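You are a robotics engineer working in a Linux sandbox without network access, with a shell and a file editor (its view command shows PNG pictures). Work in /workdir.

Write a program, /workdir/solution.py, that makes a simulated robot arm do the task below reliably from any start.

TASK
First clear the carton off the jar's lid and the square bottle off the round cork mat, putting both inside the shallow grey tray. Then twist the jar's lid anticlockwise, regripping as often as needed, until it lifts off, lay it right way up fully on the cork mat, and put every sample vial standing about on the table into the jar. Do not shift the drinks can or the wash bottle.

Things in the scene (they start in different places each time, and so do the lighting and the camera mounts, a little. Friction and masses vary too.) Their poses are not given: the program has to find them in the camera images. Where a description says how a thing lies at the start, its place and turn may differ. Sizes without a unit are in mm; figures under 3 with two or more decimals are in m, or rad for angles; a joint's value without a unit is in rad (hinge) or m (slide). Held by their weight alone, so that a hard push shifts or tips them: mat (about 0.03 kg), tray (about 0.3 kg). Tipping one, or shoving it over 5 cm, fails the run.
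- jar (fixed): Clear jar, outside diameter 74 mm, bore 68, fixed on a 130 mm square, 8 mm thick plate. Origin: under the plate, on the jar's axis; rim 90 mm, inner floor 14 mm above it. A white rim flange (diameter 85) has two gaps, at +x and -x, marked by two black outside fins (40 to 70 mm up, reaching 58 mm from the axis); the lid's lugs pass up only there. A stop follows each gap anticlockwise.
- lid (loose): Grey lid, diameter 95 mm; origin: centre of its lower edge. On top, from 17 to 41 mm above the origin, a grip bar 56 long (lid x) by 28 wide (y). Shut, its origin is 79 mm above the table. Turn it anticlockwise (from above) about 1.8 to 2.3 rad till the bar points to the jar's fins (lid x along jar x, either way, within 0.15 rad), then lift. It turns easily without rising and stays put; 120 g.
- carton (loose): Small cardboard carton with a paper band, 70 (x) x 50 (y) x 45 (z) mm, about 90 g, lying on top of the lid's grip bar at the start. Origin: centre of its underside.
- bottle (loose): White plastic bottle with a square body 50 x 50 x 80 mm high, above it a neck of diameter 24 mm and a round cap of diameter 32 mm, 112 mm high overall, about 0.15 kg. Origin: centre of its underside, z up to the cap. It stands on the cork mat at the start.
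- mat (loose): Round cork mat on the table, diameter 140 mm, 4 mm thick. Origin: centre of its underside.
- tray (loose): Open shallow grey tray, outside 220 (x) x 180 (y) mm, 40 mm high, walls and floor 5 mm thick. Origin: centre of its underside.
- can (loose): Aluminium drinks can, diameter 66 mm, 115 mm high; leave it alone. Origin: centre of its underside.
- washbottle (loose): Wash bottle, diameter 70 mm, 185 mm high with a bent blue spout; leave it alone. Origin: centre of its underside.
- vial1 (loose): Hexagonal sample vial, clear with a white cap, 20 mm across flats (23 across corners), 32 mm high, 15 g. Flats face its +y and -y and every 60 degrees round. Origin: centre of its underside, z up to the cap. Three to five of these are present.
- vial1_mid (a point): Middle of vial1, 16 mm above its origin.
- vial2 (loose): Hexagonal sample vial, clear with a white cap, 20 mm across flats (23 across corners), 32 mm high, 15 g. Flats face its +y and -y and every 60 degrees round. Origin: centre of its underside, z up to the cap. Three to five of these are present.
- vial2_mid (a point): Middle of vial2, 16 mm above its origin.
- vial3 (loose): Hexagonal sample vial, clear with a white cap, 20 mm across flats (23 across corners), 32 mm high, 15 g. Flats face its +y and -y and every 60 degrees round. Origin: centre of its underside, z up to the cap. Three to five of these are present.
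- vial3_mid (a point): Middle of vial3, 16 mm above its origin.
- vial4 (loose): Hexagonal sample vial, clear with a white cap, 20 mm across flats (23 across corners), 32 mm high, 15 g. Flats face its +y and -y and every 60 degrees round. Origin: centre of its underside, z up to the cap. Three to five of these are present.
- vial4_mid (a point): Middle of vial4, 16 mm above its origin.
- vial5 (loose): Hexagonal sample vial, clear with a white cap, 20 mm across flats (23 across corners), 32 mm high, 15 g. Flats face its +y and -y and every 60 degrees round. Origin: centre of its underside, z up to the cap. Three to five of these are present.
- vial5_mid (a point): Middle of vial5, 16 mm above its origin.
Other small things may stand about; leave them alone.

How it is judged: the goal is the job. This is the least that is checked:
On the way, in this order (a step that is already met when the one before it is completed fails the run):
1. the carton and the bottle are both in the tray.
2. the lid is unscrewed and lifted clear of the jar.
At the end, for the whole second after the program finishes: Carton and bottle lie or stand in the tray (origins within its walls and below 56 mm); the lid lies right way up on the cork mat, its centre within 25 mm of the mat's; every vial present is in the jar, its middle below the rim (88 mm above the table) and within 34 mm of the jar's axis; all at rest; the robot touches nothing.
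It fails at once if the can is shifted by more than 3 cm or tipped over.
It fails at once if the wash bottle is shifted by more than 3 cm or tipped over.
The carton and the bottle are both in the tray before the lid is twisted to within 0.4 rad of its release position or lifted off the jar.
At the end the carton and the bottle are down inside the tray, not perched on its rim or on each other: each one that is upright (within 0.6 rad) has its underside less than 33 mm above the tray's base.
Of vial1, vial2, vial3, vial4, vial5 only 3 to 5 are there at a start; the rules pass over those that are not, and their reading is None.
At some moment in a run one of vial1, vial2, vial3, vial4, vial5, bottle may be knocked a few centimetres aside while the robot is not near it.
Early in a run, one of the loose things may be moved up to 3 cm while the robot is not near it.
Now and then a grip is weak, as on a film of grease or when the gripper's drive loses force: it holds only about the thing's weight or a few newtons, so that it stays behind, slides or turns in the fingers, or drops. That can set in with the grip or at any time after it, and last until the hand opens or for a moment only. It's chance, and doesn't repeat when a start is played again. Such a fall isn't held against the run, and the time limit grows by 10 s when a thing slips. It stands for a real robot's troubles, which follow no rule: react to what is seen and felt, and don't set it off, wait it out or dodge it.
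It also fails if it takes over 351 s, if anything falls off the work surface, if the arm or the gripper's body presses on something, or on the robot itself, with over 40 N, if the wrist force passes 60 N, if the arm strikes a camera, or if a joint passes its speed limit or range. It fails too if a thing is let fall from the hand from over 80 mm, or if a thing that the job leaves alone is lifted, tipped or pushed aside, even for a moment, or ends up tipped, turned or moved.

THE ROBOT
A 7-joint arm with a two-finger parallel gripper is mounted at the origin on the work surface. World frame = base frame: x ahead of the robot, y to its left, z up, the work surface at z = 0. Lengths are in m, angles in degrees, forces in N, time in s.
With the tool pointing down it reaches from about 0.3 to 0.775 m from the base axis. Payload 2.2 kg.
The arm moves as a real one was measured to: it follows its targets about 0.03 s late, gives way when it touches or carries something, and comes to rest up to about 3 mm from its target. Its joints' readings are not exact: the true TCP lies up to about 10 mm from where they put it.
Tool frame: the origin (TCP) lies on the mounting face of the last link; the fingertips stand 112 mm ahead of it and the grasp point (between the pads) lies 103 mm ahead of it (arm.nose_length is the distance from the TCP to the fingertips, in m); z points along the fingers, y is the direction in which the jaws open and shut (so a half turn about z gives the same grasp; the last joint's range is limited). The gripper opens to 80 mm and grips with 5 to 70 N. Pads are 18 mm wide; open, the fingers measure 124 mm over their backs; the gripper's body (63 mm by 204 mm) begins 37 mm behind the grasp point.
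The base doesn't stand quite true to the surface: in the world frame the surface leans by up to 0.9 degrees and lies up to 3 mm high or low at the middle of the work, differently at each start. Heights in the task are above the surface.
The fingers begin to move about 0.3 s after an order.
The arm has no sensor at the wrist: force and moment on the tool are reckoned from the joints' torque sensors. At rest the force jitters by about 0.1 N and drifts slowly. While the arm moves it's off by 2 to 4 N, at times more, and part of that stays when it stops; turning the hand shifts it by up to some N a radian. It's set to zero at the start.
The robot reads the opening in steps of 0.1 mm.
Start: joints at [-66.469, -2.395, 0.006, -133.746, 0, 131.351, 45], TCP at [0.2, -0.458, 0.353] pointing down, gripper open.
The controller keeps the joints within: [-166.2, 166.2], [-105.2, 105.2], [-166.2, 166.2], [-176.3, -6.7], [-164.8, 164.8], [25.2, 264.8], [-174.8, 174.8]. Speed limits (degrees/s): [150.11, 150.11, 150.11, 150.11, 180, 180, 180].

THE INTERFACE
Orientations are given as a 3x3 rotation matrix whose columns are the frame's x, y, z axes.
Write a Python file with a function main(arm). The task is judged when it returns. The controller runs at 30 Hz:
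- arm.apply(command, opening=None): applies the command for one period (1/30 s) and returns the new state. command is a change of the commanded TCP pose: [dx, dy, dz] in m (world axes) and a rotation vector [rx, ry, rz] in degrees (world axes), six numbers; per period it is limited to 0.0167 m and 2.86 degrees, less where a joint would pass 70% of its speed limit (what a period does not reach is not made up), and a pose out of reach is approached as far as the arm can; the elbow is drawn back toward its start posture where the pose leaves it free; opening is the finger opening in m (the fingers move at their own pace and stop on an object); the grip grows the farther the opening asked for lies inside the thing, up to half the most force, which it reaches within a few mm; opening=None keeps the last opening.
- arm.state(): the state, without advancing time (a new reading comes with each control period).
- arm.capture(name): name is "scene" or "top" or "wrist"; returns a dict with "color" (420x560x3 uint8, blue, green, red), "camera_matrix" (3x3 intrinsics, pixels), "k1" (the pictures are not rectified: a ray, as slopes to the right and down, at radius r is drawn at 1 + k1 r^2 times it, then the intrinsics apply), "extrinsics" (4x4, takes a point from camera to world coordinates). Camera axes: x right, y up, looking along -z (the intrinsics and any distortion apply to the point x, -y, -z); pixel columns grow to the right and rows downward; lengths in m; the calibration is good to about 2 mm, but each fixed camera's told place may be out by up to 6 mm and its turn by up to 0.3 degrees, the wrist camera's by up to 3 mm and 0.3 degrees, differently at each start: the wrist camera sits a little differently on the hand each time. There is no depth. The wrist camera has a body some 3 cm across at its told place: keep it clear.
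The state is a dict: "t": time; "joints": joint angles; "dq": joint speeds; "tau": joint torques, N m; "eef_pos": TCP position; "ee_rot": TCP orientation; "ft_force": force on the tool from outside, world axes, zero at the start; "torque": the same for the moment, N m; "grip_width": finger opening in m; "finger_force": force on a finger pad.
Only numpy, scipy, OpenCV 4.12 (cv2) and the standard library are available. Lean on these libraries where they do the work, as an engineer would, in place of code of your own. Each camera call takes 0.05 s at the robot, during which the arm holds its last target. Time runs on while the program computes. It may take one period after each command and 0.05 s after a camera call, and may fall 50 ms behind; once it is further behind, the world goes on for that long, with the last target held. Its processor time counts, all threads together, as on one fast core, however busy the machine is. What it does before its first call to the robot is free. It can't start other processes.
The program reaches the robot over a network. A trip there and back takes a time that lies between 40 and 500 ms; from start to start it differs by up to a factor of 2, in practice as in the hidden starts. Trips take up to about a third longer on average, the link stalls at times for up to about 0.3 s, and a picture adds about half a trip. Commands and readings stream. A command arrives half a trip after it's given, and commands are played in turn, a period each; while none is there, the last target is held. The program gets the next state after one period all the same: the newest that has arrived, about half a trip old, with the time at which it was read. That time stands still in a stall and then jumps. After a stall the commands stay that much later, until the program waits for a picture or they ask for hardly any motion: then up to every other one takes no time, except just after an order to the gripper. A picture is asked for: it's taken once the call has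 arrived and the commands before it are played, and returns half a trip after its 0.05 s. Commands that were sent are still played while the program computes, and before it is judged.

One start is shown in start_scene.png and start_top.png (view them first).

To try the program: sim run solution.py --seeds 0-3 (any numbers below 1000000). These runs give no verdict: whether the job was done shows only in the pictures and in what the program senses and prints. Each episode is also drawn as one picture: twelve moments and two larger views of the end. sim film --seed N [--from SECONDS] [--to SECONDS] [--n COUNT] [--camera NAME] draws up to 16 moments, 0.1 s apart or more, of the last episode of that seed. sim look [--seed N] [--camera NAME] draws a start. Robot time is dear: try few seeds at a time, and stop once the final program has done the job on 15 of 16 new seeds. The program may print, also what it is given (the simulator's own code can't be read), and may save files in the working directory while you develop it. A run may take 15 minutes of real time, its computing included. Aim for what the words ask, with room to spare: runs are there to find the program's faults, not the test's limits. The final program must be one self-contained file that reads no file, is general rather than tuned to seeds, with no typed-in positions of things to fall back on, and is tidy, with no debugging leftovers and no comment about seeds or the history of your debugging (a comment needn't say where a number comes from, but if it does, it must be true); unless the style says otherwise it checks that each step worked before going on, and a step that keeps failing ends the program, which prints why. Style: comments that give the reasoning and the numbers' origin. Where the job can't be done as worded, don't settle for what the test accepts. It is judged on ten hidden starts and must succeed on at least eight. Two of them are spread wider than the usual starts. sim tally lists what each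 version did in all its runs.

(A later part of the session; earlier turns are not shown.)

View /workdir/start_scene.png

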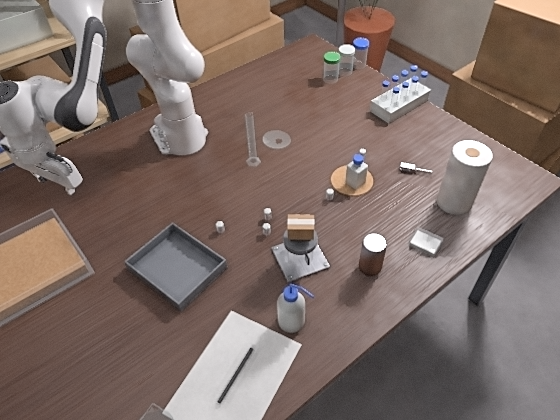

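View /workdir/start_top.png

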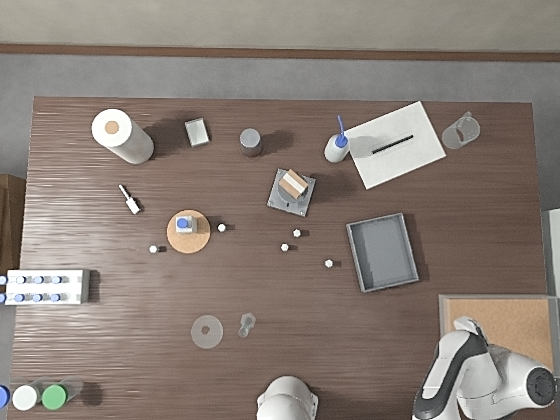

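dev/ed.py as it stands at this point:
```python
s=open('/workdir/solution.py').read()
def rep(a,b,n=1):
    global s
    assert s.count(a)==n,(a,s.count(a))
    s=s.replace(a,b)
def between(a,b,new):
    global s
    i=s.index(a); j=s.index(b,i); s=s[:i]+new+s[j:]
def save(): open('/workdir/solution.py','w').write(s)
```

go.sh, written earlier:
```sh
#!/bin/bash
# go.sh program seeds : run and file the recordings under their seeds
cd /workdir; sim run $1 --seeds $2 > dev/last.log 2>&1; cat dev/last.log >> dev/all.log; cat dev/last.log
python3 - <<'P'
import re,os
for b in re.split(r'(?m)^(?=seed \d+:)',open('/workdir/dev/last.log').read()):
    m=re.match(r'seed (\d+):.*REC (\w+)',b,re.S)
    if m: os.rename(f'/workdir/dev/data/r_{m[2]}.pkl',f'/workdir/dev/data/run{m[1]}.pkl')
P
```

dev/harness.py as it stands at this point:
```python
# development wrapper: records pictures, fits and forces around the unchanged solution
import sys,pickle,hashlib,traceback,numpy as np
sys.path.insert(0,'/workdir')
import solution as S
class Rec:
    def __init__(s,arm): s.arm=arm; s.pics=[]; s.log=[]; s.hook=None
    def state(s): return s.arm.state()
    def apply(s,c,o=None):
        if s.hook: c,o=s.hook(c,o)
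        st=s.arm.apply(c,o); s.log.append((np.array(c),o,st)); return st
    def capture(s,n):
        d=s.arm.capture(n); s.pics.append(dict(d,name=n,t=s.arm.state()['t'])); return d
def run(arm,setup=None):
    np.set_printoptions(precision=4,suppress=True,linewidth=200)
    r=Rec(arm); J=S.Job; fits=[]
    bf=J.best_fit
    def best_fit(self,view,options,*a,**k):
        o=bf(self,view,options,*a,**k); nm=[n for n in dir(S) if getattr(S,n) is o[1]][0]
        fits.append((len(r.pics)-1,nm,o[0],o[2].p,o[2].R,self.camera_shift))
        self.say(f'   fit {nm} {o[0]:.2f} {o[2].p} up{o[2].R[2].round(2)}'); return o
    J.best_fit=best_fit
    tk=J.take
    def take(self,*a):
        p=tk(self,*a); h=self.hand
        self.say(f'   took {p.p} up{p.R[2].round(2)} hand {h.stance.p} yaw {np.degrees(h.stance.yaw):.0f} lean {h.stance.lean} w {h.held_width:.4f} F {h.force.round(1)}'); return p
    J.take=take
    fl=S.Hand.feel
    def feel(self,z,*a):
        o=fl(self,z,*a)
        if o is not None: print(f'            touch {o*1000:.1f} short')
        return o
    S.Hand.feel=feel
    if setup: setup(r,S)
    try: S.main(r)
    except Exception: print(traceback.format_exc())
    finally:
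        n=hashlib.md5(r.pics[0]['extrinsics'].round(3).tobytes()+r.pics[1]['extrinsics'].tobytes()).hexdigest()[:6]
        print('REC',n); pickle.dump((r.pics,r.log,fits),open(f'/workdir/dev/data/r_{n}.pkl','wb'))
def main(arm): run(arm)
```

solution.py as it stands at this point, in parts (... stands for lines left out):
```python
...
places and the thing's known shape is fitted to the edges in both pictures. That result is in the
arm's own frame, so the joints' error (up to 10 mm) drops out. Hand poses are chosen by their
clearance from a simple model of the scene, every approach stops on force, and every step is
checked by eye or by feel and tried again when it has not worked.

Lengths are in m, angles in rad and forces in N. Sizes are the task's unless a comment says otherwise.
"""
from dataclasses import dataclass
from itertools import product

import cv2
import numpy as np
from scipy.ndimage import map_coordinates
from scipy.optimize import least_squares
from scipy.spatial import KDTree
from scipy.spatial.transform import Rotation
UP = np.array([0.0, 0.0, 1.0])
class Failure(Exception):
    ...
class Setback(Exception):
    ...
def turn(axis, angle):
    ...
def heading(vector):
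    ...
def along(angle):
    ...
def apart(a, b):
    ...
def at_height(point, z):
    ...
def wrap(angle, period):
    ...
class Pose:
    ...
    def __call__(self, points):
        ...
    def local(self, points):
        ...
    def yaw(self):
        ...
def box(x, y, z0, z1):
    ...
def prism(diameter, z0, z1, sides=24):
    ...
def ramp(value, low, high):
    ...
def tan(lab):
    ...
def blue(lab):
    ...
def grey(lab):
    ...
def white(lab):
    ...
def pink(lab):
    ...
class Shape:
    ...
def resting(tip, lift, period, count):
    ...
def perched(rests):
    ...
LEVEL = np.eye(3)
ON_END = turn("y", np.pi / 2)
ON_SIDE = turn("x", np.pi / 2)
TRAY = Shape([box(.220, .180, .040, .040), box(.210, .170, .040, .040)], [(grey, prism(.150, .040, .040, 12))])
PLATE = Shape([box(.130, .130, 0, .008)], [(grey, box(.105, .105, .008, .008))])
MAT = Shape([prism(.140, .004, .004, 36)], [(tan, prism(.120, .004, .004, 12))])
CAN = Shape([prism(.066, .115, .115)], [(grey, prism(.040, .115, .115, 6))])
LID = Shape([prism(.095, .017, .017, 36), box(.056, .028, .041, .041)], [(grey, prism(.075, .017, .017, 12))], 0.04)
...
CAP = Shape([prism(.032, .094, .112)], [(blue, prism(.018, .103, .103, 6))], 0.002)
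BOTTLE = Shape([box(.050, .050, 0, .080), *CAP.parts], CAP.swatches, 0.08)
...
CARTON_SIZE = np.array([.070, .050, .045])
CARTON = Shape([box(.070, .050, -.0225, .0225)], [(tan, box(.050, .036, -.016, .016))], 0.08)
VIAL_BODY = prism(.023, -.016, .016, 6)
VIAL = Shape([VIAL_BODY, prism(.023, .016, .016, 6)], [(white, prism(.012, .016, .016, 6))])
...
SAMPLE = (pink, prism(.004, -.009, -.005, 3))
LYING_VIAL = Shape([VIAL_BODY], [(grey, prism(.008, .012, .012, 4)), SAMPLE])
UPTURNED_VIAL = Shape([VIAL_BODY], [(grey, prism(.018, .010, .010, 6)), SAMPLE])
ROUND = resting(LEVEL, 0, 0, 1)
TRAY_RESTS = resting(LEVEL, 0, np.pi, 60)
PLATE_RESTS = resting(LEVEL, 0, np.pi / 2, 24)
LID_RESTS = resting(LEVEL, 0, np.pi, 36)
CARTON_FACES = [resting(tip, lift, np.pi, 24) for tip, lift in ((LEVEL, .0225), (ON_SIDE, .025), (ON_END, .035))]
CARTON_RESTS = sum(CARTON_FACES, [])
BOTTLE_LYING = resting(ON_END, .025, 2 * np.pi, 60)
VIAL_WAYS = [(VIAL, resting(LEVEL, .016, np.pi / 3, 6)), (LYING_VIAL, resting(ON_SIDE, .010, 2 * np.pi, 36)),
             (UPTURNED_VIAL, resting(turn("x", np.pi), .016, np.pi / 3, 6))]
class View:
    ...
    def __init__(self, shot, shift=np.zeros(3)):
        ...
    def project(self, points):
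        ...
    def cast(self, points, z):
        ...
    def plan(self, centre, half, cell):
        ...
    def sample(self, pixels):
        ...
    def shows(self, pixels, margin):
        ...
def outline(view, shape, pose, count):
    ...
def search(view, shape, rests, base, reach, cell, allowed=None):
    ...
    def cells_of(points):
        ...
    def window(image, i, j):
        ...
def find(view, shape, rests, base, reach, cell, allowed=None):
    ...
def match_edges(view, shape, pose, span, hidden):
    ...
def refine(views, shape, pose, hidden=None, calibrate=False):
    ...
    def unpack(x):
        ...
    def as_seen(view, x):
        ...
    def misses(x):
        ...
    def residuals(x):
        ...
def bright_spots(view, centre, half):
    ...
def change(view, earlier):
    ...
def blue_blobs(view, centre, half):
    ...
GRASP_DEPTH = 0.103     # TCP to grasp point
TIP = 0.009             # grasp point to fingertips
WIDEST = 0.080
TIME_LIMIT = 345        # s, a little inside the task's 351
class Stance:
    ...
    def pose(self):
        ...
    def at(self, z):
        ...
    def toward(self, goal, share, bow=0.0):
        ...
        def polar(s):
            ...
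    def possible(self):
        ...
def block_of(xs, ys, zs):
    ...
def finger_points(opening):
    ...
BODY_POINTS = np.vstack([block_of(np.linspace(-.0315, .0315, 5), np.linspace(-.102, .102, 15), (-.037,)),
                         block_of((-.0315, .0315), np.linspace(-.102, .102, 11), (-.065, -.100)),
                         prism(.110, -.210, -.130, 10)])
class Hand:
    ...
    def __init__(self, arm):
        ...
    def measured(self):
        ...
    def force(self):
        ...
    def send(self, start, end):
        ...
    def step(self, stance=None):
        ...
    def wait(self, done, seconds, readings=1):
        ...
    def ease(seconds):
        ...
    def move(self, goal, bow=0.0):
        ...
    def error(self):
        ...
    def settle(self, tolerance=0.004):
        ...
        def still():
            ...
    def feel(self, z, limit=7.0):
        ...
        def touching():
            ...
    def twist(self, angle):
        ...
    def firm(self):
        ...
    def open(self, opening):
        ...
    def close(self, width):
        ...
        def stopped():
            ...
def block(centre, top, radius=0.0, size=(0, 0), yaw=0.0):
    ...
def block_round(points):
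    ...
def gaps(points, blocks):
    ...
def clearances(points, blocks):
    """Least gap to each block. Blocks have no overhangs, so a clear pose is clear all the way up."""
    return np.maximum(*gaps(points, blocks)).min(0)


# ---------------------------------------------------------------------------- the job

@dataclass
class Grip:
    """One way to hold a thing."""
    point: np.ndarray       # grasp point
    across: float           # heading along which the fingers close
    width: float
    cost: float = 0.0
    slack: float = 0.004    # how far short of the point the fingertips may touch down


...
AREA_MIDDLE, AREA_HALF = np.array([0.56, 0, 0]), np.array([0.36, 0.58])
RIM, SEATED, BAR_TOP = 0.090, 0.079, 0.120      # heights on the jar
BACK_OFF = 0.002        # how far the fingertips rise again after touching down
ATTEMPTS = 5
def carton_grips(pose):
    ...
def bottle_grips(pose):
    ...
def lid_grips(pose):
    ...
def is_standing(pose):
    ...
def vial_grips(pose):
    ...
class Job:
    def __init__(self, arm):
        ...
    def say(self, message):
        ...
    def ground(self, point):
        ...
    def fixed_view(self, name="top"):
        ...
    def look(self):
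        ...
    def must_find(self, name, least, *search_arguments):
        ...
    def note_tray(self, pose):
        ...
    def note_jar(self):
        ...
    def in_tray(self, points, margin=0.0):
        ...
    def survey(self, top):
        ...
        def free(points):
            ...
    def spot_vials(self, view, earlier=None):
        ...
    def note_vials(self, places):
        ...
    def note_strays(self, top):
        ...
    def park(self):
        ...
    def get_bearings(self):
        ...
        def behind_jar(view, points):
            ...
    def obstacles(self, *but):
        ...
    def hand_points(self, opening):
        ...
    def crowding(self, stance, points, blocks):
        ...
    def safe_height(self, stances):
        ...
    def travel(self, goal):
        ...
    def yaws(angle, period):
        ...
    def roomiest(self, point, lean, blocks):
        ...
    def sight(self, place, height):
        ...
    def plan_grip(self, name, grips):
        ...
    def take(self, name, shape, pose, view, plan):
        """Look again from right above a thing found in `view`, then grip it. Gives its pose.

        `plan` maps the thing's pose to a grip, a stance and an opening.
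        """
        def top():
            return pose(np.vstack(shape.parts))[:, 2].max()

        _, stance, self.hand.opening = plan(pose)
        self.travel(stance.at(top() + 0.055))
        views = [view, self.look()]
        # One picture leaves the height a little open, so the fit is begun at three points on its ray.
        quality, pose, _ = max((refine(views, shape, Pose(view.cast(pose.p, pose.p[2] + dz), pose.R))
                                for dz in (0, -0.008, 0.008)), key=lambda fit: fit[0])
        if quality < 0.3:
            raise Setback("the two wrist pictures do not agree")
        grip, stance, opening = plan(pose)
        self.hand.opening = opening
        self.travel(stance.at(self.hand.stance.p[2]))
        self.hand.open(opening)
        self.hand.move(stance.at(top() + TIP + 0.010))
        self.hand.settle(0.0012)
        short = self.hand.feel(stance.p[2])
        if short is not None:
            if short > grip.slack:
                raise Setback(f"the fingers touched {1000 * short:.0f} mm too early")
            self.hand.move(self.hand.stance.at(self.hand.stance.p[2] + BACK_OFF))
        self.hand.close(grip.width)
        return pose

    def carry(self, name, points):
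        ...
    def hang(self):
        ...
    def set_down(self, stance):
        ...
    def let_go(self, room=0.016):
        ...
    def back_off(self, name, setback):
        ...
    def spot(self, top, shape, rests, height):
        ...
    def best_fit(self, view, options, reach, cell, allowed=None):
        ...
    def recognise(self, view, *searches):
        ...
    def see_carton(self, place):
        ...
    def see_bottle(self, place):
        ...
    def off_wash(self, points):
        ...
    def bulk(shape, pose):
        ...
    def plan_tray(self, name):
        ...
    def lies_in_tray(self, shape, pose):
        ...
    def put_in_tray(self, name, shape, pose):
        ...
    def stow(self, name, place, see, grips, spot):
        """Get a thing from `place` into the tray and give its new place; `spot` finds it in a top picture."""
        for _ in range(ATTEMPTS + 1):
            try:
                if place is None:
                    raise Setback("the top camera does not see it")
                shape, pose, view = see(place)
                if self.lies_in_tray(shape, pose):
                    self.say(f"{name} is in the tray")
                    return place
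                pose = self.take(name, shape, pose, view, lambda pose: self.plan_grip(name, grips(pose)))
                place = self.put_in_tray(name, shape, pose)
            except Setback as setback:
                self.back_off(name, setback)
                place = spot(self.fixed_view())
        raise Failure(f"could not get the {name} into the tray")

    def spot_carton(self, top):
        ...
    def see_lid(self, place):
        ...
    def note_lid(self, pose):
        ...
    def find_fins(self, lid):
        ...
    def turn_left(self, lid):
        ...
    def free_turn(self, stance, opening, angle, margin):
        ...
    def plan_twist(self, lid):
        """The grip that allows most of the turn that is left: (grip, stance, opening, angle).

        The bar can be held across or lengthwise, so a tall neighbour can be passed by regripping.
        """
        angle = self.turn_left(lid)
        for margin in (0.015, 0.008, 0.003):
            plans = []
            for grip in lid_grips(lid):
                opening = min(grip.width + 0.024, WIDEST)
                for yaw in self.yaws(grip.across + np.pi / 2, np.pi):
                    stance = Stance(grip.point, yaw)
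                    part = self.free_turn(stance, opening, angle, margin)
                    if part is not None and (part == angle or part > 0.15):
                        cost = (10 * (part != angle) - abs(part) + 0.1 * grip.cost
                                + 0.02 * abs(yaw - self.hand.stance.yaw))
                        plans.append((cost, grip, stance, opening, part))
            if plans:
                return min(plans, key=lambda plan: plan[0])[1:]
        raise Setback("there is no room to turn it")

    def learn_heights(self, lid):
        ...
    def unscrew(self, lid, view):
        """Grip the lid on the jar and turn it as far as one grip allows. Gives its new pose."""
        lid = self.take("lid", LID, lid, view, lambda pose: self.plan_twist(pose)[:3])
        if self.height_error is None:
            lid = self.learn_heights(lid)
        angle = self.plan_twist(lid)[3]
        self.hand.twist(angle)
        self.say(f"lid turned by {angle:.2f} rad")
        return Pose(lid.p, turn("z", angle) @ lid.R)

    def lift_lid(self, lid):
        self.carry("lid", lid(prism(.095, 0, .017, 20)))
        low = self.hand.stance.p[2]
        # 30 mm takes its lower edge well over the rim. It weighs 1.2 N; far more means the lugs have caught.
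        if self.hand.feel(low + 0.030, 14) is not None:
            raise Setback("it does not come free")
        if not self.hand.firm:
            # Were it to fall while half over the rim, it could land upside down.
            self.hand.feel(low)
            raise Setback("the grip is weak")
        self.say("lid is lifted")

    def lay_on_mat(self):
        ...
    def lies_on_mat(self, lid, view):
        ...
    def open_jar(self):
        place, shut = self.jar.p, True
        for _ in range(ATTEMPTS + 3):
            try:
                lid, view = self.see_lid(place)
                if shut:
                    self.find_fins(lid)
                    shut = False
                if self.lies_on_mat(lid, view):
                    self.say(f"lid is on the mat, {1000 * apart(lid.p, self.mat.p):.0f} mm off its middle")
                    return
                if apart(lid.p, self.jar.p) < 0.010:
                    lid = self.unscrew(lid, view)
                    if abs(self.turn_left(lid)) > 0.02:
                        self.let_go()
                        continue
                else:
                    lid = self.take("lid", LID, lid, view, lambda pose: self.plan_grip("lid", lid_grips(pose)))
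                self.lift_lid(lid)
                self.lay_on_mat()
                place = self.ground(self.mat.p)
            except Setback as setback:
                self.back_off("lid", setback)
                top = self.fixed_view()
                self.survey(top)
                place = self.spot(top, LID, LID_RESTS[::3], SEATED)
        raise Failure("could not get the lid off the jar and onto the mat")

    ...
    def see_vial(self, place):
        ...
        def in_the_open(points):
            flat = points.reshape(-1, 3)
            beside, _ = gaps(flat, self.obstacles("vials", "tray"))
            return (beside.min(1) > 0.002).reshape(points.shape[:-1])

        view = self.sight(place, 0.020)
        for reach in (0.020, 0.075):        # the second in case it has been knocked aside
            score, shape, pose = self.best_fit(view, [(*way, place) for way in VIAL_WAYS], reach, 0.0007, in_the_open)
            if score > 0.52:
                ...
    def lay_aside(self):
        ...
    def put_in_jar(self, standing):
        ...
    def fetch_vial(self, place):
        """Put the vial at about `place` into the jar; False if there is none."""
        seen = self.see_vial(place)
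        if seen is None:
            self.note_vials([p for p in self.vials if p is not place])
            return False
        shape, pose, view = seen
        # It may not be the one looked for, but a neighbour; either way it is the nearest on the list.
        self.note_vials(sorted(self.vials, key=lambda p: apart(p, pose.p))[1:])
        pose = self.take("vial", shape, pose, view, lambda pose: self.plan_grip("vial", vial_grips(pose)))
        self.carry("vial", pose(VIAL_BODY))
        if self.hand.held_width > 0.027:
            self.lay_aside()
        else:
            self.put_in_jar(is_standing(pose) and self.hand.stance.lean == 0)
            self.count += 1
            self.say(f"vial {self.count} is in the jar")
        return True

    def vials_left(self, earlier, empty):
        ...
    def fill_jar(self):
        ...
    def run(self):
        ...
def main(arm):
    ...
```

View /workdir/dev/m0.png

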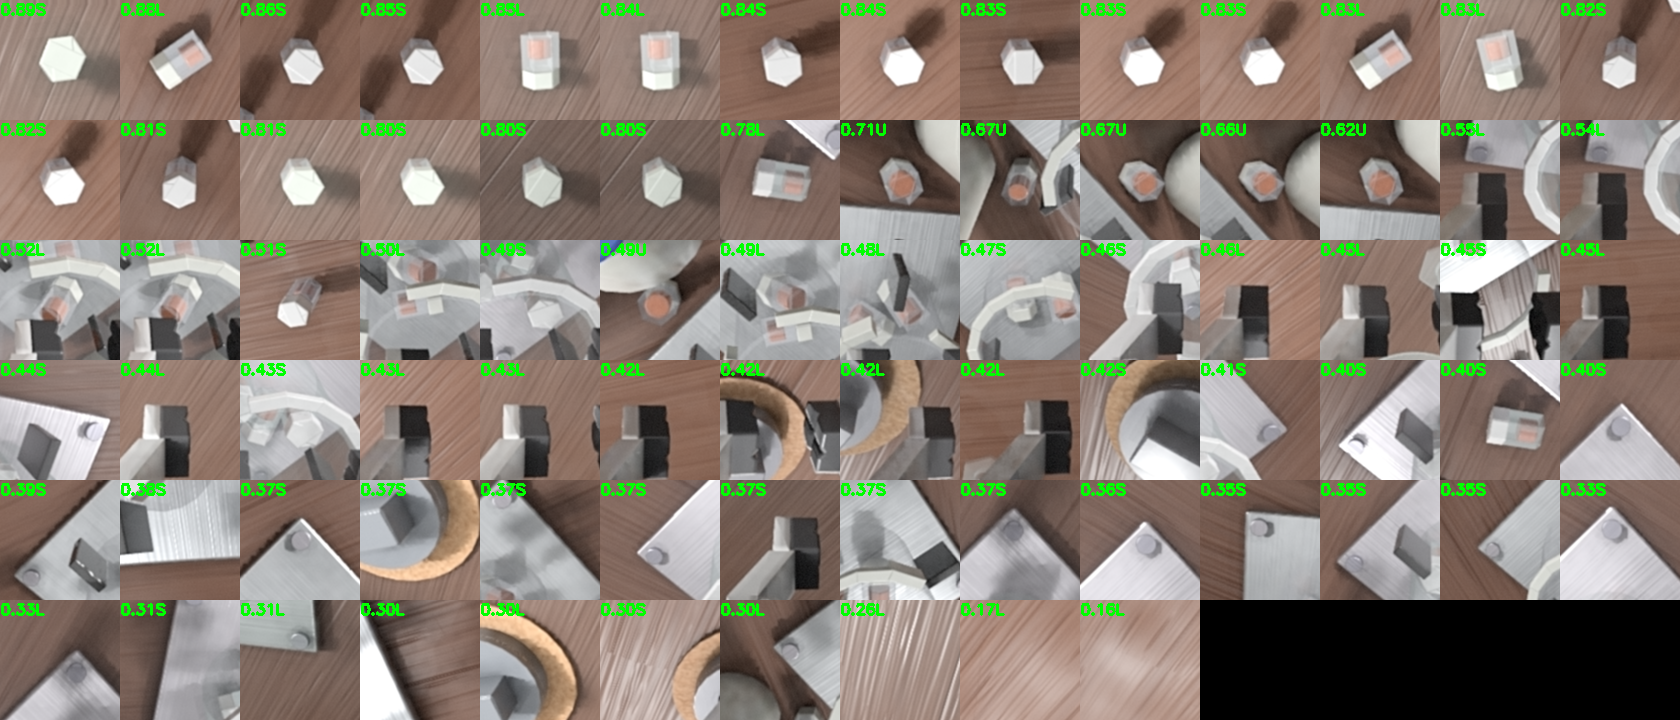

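```bash
cd /workdir; python3 - <<'E'
import sys; sys.path.insert(0,'dev')
from ed import *
rep("if score > 0.52:","if score > 0.48:        # vials were seen to score 0.49 to 0.9, other things up to 0.46")
rep("from dataclasses import dataclass","from dataclasses import dataclass, replace")
rep("may touch down\n","may touch down\n    twist: float = 0.0      # how far the lid is to be turned in this grip\n")
rep("then grip it. Gives its pose.","then grip it: (its pose, the grip).")
rep("        self.hand.close(grip.width)\n        return pose\n","        self.hand.close(grip.width)\n        return pose, grip\n")
rep("pose = self.take(name,","pose, _ = self.take(name,")
rep('pose = self.take("vial"','pose, _ = self.take("vial"')
rep('lid = self.take("lid", LID, lid, view, lambda pose: self.plan_grip','lid, _ = self.take("lid", LID, lid, view, lambda pose: self.plan_grip')
rep("(grip, stance, opening, angle).","(grip, stance, opening).")
rep("plans.append((cost, grip, stance, opening, part))","plans.append((cost, replace(grip, twist=part), stance, opening))")
between('        lid = self.take("lid", LID, lid, view, lambda pose: self.plan_twist',"    def lift_lid",'''        lid, grip = self.take("lid", LID, lid, view, self.plan_twist)
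        if self.height_error is None:
            lid = self.learn_heights(lid)
        self.hand.twist(grip.twist)
        self.say(f"lid turned by {grip.twist:.2f} rad")
        return Pose(lid.p, turn("z", grip.twist) @ lid.R)

''')
save()
h=open('dev/harness.py').read()
h=h.replace("p=tk(self,*a); h=self.hand","o=tk(self,*a); p=o[0]; h=self.hand").replace("F {h.force.round(1)}'); return p","q {Q[-3:]} he {self.height_error}'); return o")
h=h.replace("    tk=J.take\n","    tk=J.take; Q=[]; rf=S.refine\n    def refine(*a,**k):\n        o=rf(*a,**k); Q.append(round(o[0],2)); return o\n    S.refine=refine\n")
open('dev/harness.py','w').write(h)
E
time dev/go.sh dev/harness.py 106,44,58,23
```

```text
seed 106: ran (181.99 s, 4.71 s of it while the program computed)
  peaks (forces smoothed over 0.04 s; joint_speed as a share of its limit): {'wrist_N': 10.94, 'joint_speed': 0.53}
  printed:
     12.1 s  jar at [0.712 0.077 0.007]; wrist camera off by [ 0.1 -2.1  0.9] mm, top camera by [1.7 7.2 6.6] mm
     14.0 s     fit CARTON 0.65 [0.7066 0.0784 0.151 ] up[-0.01 -0.01  1.  ]
     24.2 s     took [0.7074 0.079  0.1514] up[ 0.06 -0.01  1.  ] hand [0.7074 0.079  0.1531] yaw 49 lean 0.0 w 0.0496 q [0.67, 0.69, 0.69] he None
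                touch 9.4 short
     33.9 s     fit CARTON 0.74 [ 0.5458 -0.2162  0.0311] up[0.02 0.01 1.  ]
     33.9 s  carton is in the tray
     38.1 s     fit CAP 0.84 [0.5848 0.2897 0.0086] up[-0. -0.  1.]
     44.3 s     took [0.5864 0.2907 0.0139] up[-0. -0.  1.] hand [0.5864 0.2907 0.1169] yaw 0 lean 0.0 w 0.0313 q [0.8, 0.79, 0.81] he None
                touch 14.7 short
     53.4 s     fit CAP 0.76 [ 0.6405 -0.2412  0.0057] up[0. 0. 1.]
     53.4 s  bottle is in the tray
     54.7 s     fit CARTON 0.71 [ 0.546  -0.2166  0.0295] up[ 0.11 -0.01  0.99]
     54.7 s  carton is in the tray
     66.3 s     fit LID 0.63 [0.7113 0.0756 0.0881] up[ 0.02 -0.    1.  ]
                touch 8.7 short
     75.4 s     took [0.7107 0.076  0.0867] up[ 0.01 -0.02  1.  ] hand [0.7103 0.076  0.1174] yaw 75 lean 0.0 w 0.0279 q [0.58, 0.59, 0.59] he None
     78.1 s  lid turned by 1.32 rad
     80.4 s     fit LID 0.64 [0.7103 0.0764 0.0906] up[-0.01 -0.01  1.  ]
                touch 6.0 short
     88.1 s     took [0.7109 0.0765 0.089 ] up[-0.01 -0.01  1.  ] hand [0.7106 0.0765 0.117 ] yaw 60 lean 0.0 w 0.0558 q [0.61, 0.61, 0.61] he 0.0026995177693796835
     90.1 s  lid turned by 0.83 rad
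     93.0 s  lid is lifted
                touch 13.8 short
    100.1 s     fit LID 0.71 [0.5922 0.2797 0.0155] up[ 0.01 -0.    1.  ]
    100.1 s     fit MAT 0.88 [0.5892 0.2803 0.0115] up[0. 0. 1.]
    100.1 s  lid is on the mat, 3 mm off its middle
    106.2 s  5 vials seen
    112.1 s     fit VIAL 0.83 [0.407  0.3052 0.0291] up[0. 0. 1.]
    118.8 s     took [0.4053 0.3064 0.0239] up[0.01 0.01 1.  ] hand [0.4053 0.3064 0.0369] yaw -16 lean 0.0 w 0.0195 q [0.83, 0.83, 0.83] he 0.0026995177693796835
    127.1 s  vial 1 is in the jar
    129.3 s     fit VIAL 0.84 [ 0.4442 -0.052   0.0265] up[0. 0. 1.]
    134.6 s     took [ 0.4425 -0.0515  0.0214] up[0.01 0.   1.  ] hand [ 0.4425 -0.0515  0.0344] yaw -73 lean 0.0 w 0.0195 q [0.85, 0.85, 0.85] he 0.0026995177693796835
    140.0 s  vial 2 is in the jar
    141.8 s     fit VIAL 0.83 [0.4899 0.2245 0.0288] up[0. 0. 1.]
    146.5 s     took [0.4885 0.2252 0.0254] up[0.01 0.01 1.  ] hand [0.4885 0.2252 0.0384] yaw -83 lean 0.0 w 0.0195 q [0.84, 0.84, 0.84] he 0.0026995177693796835
    151.4 s  vial 3 is in the jar
    153.1 s     fit VIAL 0.79 [ 0.5454 -0.039   0.0268] up[0. 0. 1.]
    157.8 s     took [ 0.5446 -0.0386  0.0239] up[0.01 0.   1.  ] hand [ 0.5446 -0.0386  0.0369] yaw -55 lean 0.0 w 0.0195 q [0.83, 0.82, 0.82] he 0.0026995177693796835
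    163.1 s  vial 4 is in the jar
    164.4 s     fit VIAL 0.83 [0.5356 0.0354 0.0278] up[0. 0. 1.]
    169.5 s     took [0.5343 0.036  0.0242] up[0.01 0.   1.  ] hand [0.5343 0.036  0.0372] yaw -79 lean 0.0 w 0.0195 q [0.83, 0.83, 0.83] he 0.0026995177693796835
    174.5 s  vial 5 is in the jar
    179.9 s  done
    REC 0035ee
seed 44: ran (170.75 s, 4.22 s of it while the program computed)
  peaks (forces smoothed over 0.04 s; joint_speed as a share of its limit): {'wrist_N': 13.45, 'joint_speed': 0.7}
  printed:
     10.6 s  jar at [0.526 0.04  0.003]; wrist camera off by [ 1.5 -2.4 -0.2] mm, top camera by [-0.7  2.1  3. ] mm
     12.0 s     fit CARTON 0.69 [0.5239 0.0397 0.1484] up[-0.02 -0.03  1.  ]
     19.0 s     took [0.5246 0.0403 0.1463] up[ 0.   -0.03  1.  ] hand [0.5246 0.0403 0.1466] yaw 93 lean 0.0 w 0.0496 q [0.84, 0.84, 0.84] he None
                touch 15.5 short
     28.5 s     fit CARTON 0.80 [ 0.459  -0.212   0.0343] up[-0.02 -0.01  1.  ]
     28.5 s  carton is in the tray
     33.1 s     fit CAP 0.81 [0.6009 0.363  0.002 ] up[ 0. -0.  1.]
     38.3 s     took [0.6005 0.3633 0.006 ] up[0. 0. 1.] hand [0.6005 0.3633 0.109 ] yaw 135 lean 0.0 w 0.0313 q [0.77, 0.79, 0.76] he None
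                touch 15.3 short
     49.3 s     fit CAP 0.74 [ 0.3656 -0.2346  0.0037] up[ 0. -0.  1.]
     49.3 s  bottle is in the tray
     50.7 s     fit CARTON 0.79 [ 0.4589 -0.2122  0.0344] up[-0.02 -0.01  1.  ]
     50.7 s  carton is in the tray
     61.4 s     fit LID 0.68 [0.5264 0.0409 0.0847] up[-0.02 -0.    1.  ]
                touch 4.3 short
     67.9 s     took [0.5263 0.0409 0.0852] up[-0.02  0.01  1.  ] hand [0.5265 0.0414 0.1115] yaw -82 lean 0.0 w 0.0279 q [0.67, 0.69, 0.66] he None
     72.0 s  lid turned by 2.10 rad
     74.3 s  lid is lifted
                touch 15.9 short
     81.3 s     fit LID 0.71 [0.6084 0.3488 0.0062] up[-0.01 -0.03  1.  ]
     81.3 s     fit MAT 0.77 [0.6088 0.3545 0.0026] up[ 0. -0.  1.]
     81.3 s  lid is on the mat, 6 mm off its middle
     87.3 s  3 vials seen
     93.8 s     fit VIAL 0.83 [0.4836 0.3955 0.0199] up[ 0. -0.  1.]
    100.1 s     took [0.4821 0.3965 0.0158] up[ 0. -0.  1.] hand [0.4821 0.3965 0.0288] yaw -6 lean 0.0 w 0.0197 q [0.82, 0.82, 0.82] he -0.0017332667833086929
    107.5 s  vial 1 is in the jar
    110.2 s     fit VIAL 0.82 [0.3718 0.2904 0.0188] up[-0.01 -0.    1.  ]
    115.7 s     took [0.3701 0.2902 0.0148] up[-0.01 -0.01  1.  ] hand [0.3701 0.2902 0.0278] yaw 26 lean 0.0 w 0.0197 q [0.82, 0.82, 0.82] he -0.0017332667833086929
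    122.8 s  vial 2 is in the jar
    123.8 s     fit VIAL 0.82 [ 0.443  -0.0206  0.0205] up[-0. -0.  1.]
    132.1 s     took [ 0.442  -0.0217  0.0185] up[ 0.   -0.01  1.  ] hand [ 0.442  -0.0217  0.0315] yaw 60 lean 0.26 w 0.0197 q [0.8, 0.8, 0.78] he -0.0017332667833086929
    141.3 s  vial 3 is in the jar
    150.2 s     fit VIAL 0.74 [ 0.4898 -0.0376  0.0212] up[ 0. -0.  1.]
    156.2 s     took [ 0.4896 -0.0368  0.018 ] up[ 0.01 -0.01  1.  ] hand [ 0.4896 -0.0368  0.031 ] yaw -98 lean -0.26 w 0.0197 q [0.81, 0.81, 0.81] he -0.0017332667833086929
    164.3 s  vial 4 is in the jar
    168.5 s  done
    REC 374898
seed 58: ran (155.67 s, 4.22 s of it while the program computed)
  peaks (forces smoothed over 0.04 s; joint_speed as a share of its limit): {'wrist_N': 12.97, 'joint_speed': 0.48}
  printed:
     11.0 s  jar at [0.514 0.145 0.002]; wrist camera off by [ 0.9 -0.4  0.4] mm, top camera by [1.3 5.9 2.1] mm
     12.2 s     fit CARTON 0.67 [0.518  0.1436 0.1438] up[0.08 0.01 1.  ]
     21.2 s     took [0.5165 0.1431 0.1474] up[ 0.08 -0.03  1.  ] hand [0.5165 0.1431 0.1503] yaw 55 lean 0.0 w 0.0496 q [0.61, 0.62, 0.69] he None
                touch 10.2 short
     32.5 s     fit CARTON 0.79 [ 0.571  -0.3644  0.0286] up[-0.  0.  1.]
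     32.5 s  carton is in the tray
     36.7 s     fit CAP 0.83 [0.6762 0.1558 0.0037] up[-0.  0.  1.]
     41.8 s     took [0.678  0.1569 0.0098] up[-0.  0.  1.] hand [0.678  0.1568 0.1128] yaw 0 lean 0.0 w 0.0313 q [0.78, 0.78, 0.79] he None
                touch 13.5 short
     50.4 s     fit CAP 0.79 [ 0.657  -0.3298  0.0013] up[-0. -0.  1.]
     50.4 s  bottle is in the tray
     51.5 s     fit CARTON 0.73 [ 0.5706 -0.3641  0.0286] up[ 0.02 -0.01  1.  ]
     51.5 s  carton is in the tray
     60.3 s     fit LID 0.64 [0.5151 0.1443 0.0828] up[-0.01  0.03  1.  ]
                touch 8.8 short
     68.5 s     took [0.5145 0.1446 0.0815] up[-0.01  0.02  1.  ] hand [0.5148 0.1446 0.1123] yaw 68 lean 0.0 w 0.0279 q [0.48, 0.49, 0.5] he None
     72.7 s  lid turned by 2.18 rad
     74.5 s  lid is lifted
                touch 15.1 short
     80.3 s     fit LID 0.65 [0.6868 0.1693 0.0112] up[0.02 0.02 1.  ]
     80.3 s     fit MAT 0.77 [0.6865 0.1698 0.0088] up[0. 0. 1.]
     80.3 s  lid is on the mat, 1 mm off its middle
     87.5 s  5 vials seen
     91.2 s     fit VIAL 0.82 [ 0.4038 -0.1786  0.0238] up[-0.    0.01  1.  ]
     95.7 s     took [ 0.4032 -0.1782  0.0217] up[-0.    0.01  1.  ] hand [ 0.4032 -0.1782  0.0347] yaw -77 lean 0.0 w 0.0195 q [0.84, 0.84, 0.84] he 0.0027932732313070696
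    102.0 s  vial 1 is in the jar
    103.6 s     fit VIAL 0.81 [ 0.4428 -0.0796  0.0232] up[-0.  0.  1.]
    108.2 s     took [ 0.442  -0.0788  0.0204] up[-0.    0.01  1.  ] hand [ 0.442  -0.0788  0.0334] yaw -105 lean 0.0 w 0.0195 q [0.84, 0.83, 0.83] he 0.0027932732313070696
    113.7 s  vial 2 is in the jar
    115.8 s     fit VIAL 0.82 [0.6    0.3142 0.0267] up[0.   0.01 1.  ]
    120.2 s     took [0.5998 0.3142 0.027 ] up[0.   0.01 1.  ] hand [0.5998 0.3142 0.04  ] yaw -68 lean 0.0 w 0.0195 q [0.84, 0.83, 0.84] he 0.0027932732313070696
    125.3 s  vial 3 is in the jar
    126.8 s     fit VIAL 0.82 [0.4494 0.2859 0.0254] up[-0.    0.01  1.  ]
    132.2 s     took [0.4496 0.2858 0.0265] up[-0.01  0.01  1.  ] hand [0.4496 0.2858 0.0395] yaw -48 lean 0.0 w 0.0195 q [0.81, 0.81, 0.81] he 0.0027932732313070696
    138.3 s  vial 4 is in the jar
    139.4 s     fit VIAL 0.83 [0.5306 0.0278 0.0236] up[-0.  0.  1.]
    144.0 s     took [0.5303 0.0279 0.0228] up[-0.01  0.01  1.  ] hand [0.5303 0.0279 0.0358] yaw -51 lean 0.0 w 0.0195 q [0.84, 0.84, 0.84] he 0.0027932732313070696
    148.8 s  vial 5 is in the jar
    153.5 s  done
    REC 5679c0
seed 23: ran (152.42 s, 4.03 s of it while the program computed)
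  peaks (forces smoothed over 0.04 s; joint_speed as a share of its limit): {'wrist_N': 14.27, 'joint_speed': 0.46}
  printed:
     10.4 s  jar at [0.536 0.069 0.007]; wrist camera off by [-0.5 -2.7  0.8] mm, top camera by [2.7 4.4 7. ] mm
     11.7 s     fit CARTON 0.76 [0.5313 0.069  0.1512] up[ 0.   -0.03  1.  ]
     18.2 s     took [0.5316 0.0691 0.1516] up[ 0.01 -0.02  1.  ] hand [0.5316 0.0691 0.1518] yaw 206 lean 0.0 w 0.0496 q [0.74, 0.77, 0.77] he None
                touch 12.4 short
     27.7 s     fit CARTON 0.72 [ 0.4301 -0.3784  0.0387] up[-0.02  0.    1.  ]
     27.7 s  carton is in the tray
     33.0 s     fit CAP 0.83 [0.5987 0.3107 0.0079] up[ 0. -0.  1.]
     37.5 s     took [0.5973 0.3115 0.0135] up[ 0. -0.  1.] hand [0.5972 0.3114 0.1165] yaw 135 lean 0.0 w 0.0313 q [0.81, 0.8, 0.82] he None
                touch 21.4 short
     49.5 s     fit CAP 0.81 [ 0.5211 -0.3963  0.0122] up[ 0. -0.  1.]
     49.5 s  bottle is in the tray
     51.0 s     fit CARTON 0.72 [ 0.4302 -0.3784  0.0387] up[-0.02  0.    1.  ]
     51.0 s  carton is in the tray
     61.9 s     fit LID 0.68 [0.5354 0.0698 0.0885] up[-0.01 -0.02  1.  ]
                touch 7.5 short
     69.4 s     took [0.5346 0.0702 0.0864] up[ 0.   -0.04  1.  ] hand [0.5342 0.0708 0.1158] yaw 35 lean 0.0 w 0.0279 q [0.61, 0.6, 0.61] he None
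     73.7 s  lid turned by 2.15 rad
     76.6 s  lid is lifted
                touch 12.9 short
     84.2 s     fit LID 0.69 [0.6116 0.2989 0.0152] up[-0.01 -0.    1.  ]
     84.2 s     fit MAT 0.87 [0.6094 0.3005 0.0114] up[ 0. -0.  1.]
     84.2 s  lid is on the mat, 3 mm off its middle
     90.7 s  4 vials seen
     97.2 s     fit VIAL 0.84 [0.3818 0.3937 0.0287] up[-0. -0.  1.]
    102.6 s     took [0.3808 0.3941 0.0257] up[-0.01 -0.    1.  ] hand [0.3808 0.3941 0.0387] yaw -35 lean 0.0 w 0.0195 q [0.86, 0.86, 0.86] he 0.0014786851508028498
    108.9 s  vial 1 is in the jar
    111.4 s     fit VIAL 0.84 [0.371  0.2285 0.028 ] up[-0.  0.  1.]
    115.9 s     took [0.3697 0.2289 0.0243] up[-0.  0.  1.] hand [0.3697 0.2289 0.0373] yaw -12 lean 0.0 w 0.0195 q [0.85, 0.85, 0.85] he 0.0014786851508028498
    121.2 s  vial 2 is in the jar
    122.6 s     fit VIAL 0.84 [ 0.4505 -0.0298  0.0274] up[-0.   -0.01  1.  ]
    129.1 s     took [ 0.4496 -0.0299  0.0255] up[-0.   -0.01  1.  ] hand [ 0.4496 -0.0299  0.0385] yaw 89 lean 0.0 w 0.0195 q [0.83, 0.83, 0.83] he 0.0014786851508028498
    134.9 s  vial 3 is in the jar
    135.9 s     fit VIAL 0.84 [ 0.508  -0.032   0.0276] up[-0.   -0.01  1.  ]
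    140.8 s     took [ 0.5081 -0.0322  0.0275] up[ 0.   -0.01  1.  ] hand [ 0.5081 -0.0322  0.0405] yaw 108 lean 0.0 w 0.0195 q [0.86, 0.86, 0.86] he 0.0014786851508028498
    145.4 s  vial 4 is in the jar
    150.2 s  done
    REC f5a693
seed 23 drawn, picture: /workdir/pics/film_31_23.png
seed 44 drawn, picture: /workdir/pics/film_31_44.png
seed 58 drawn, picture: /workdir/pics/film_31_58.png
seed 106 drawn, picture: /workdir/pics/film_31_106.png
4 run

real	3m36.167s
user	0m0.052s
sys	0m0.011s
```

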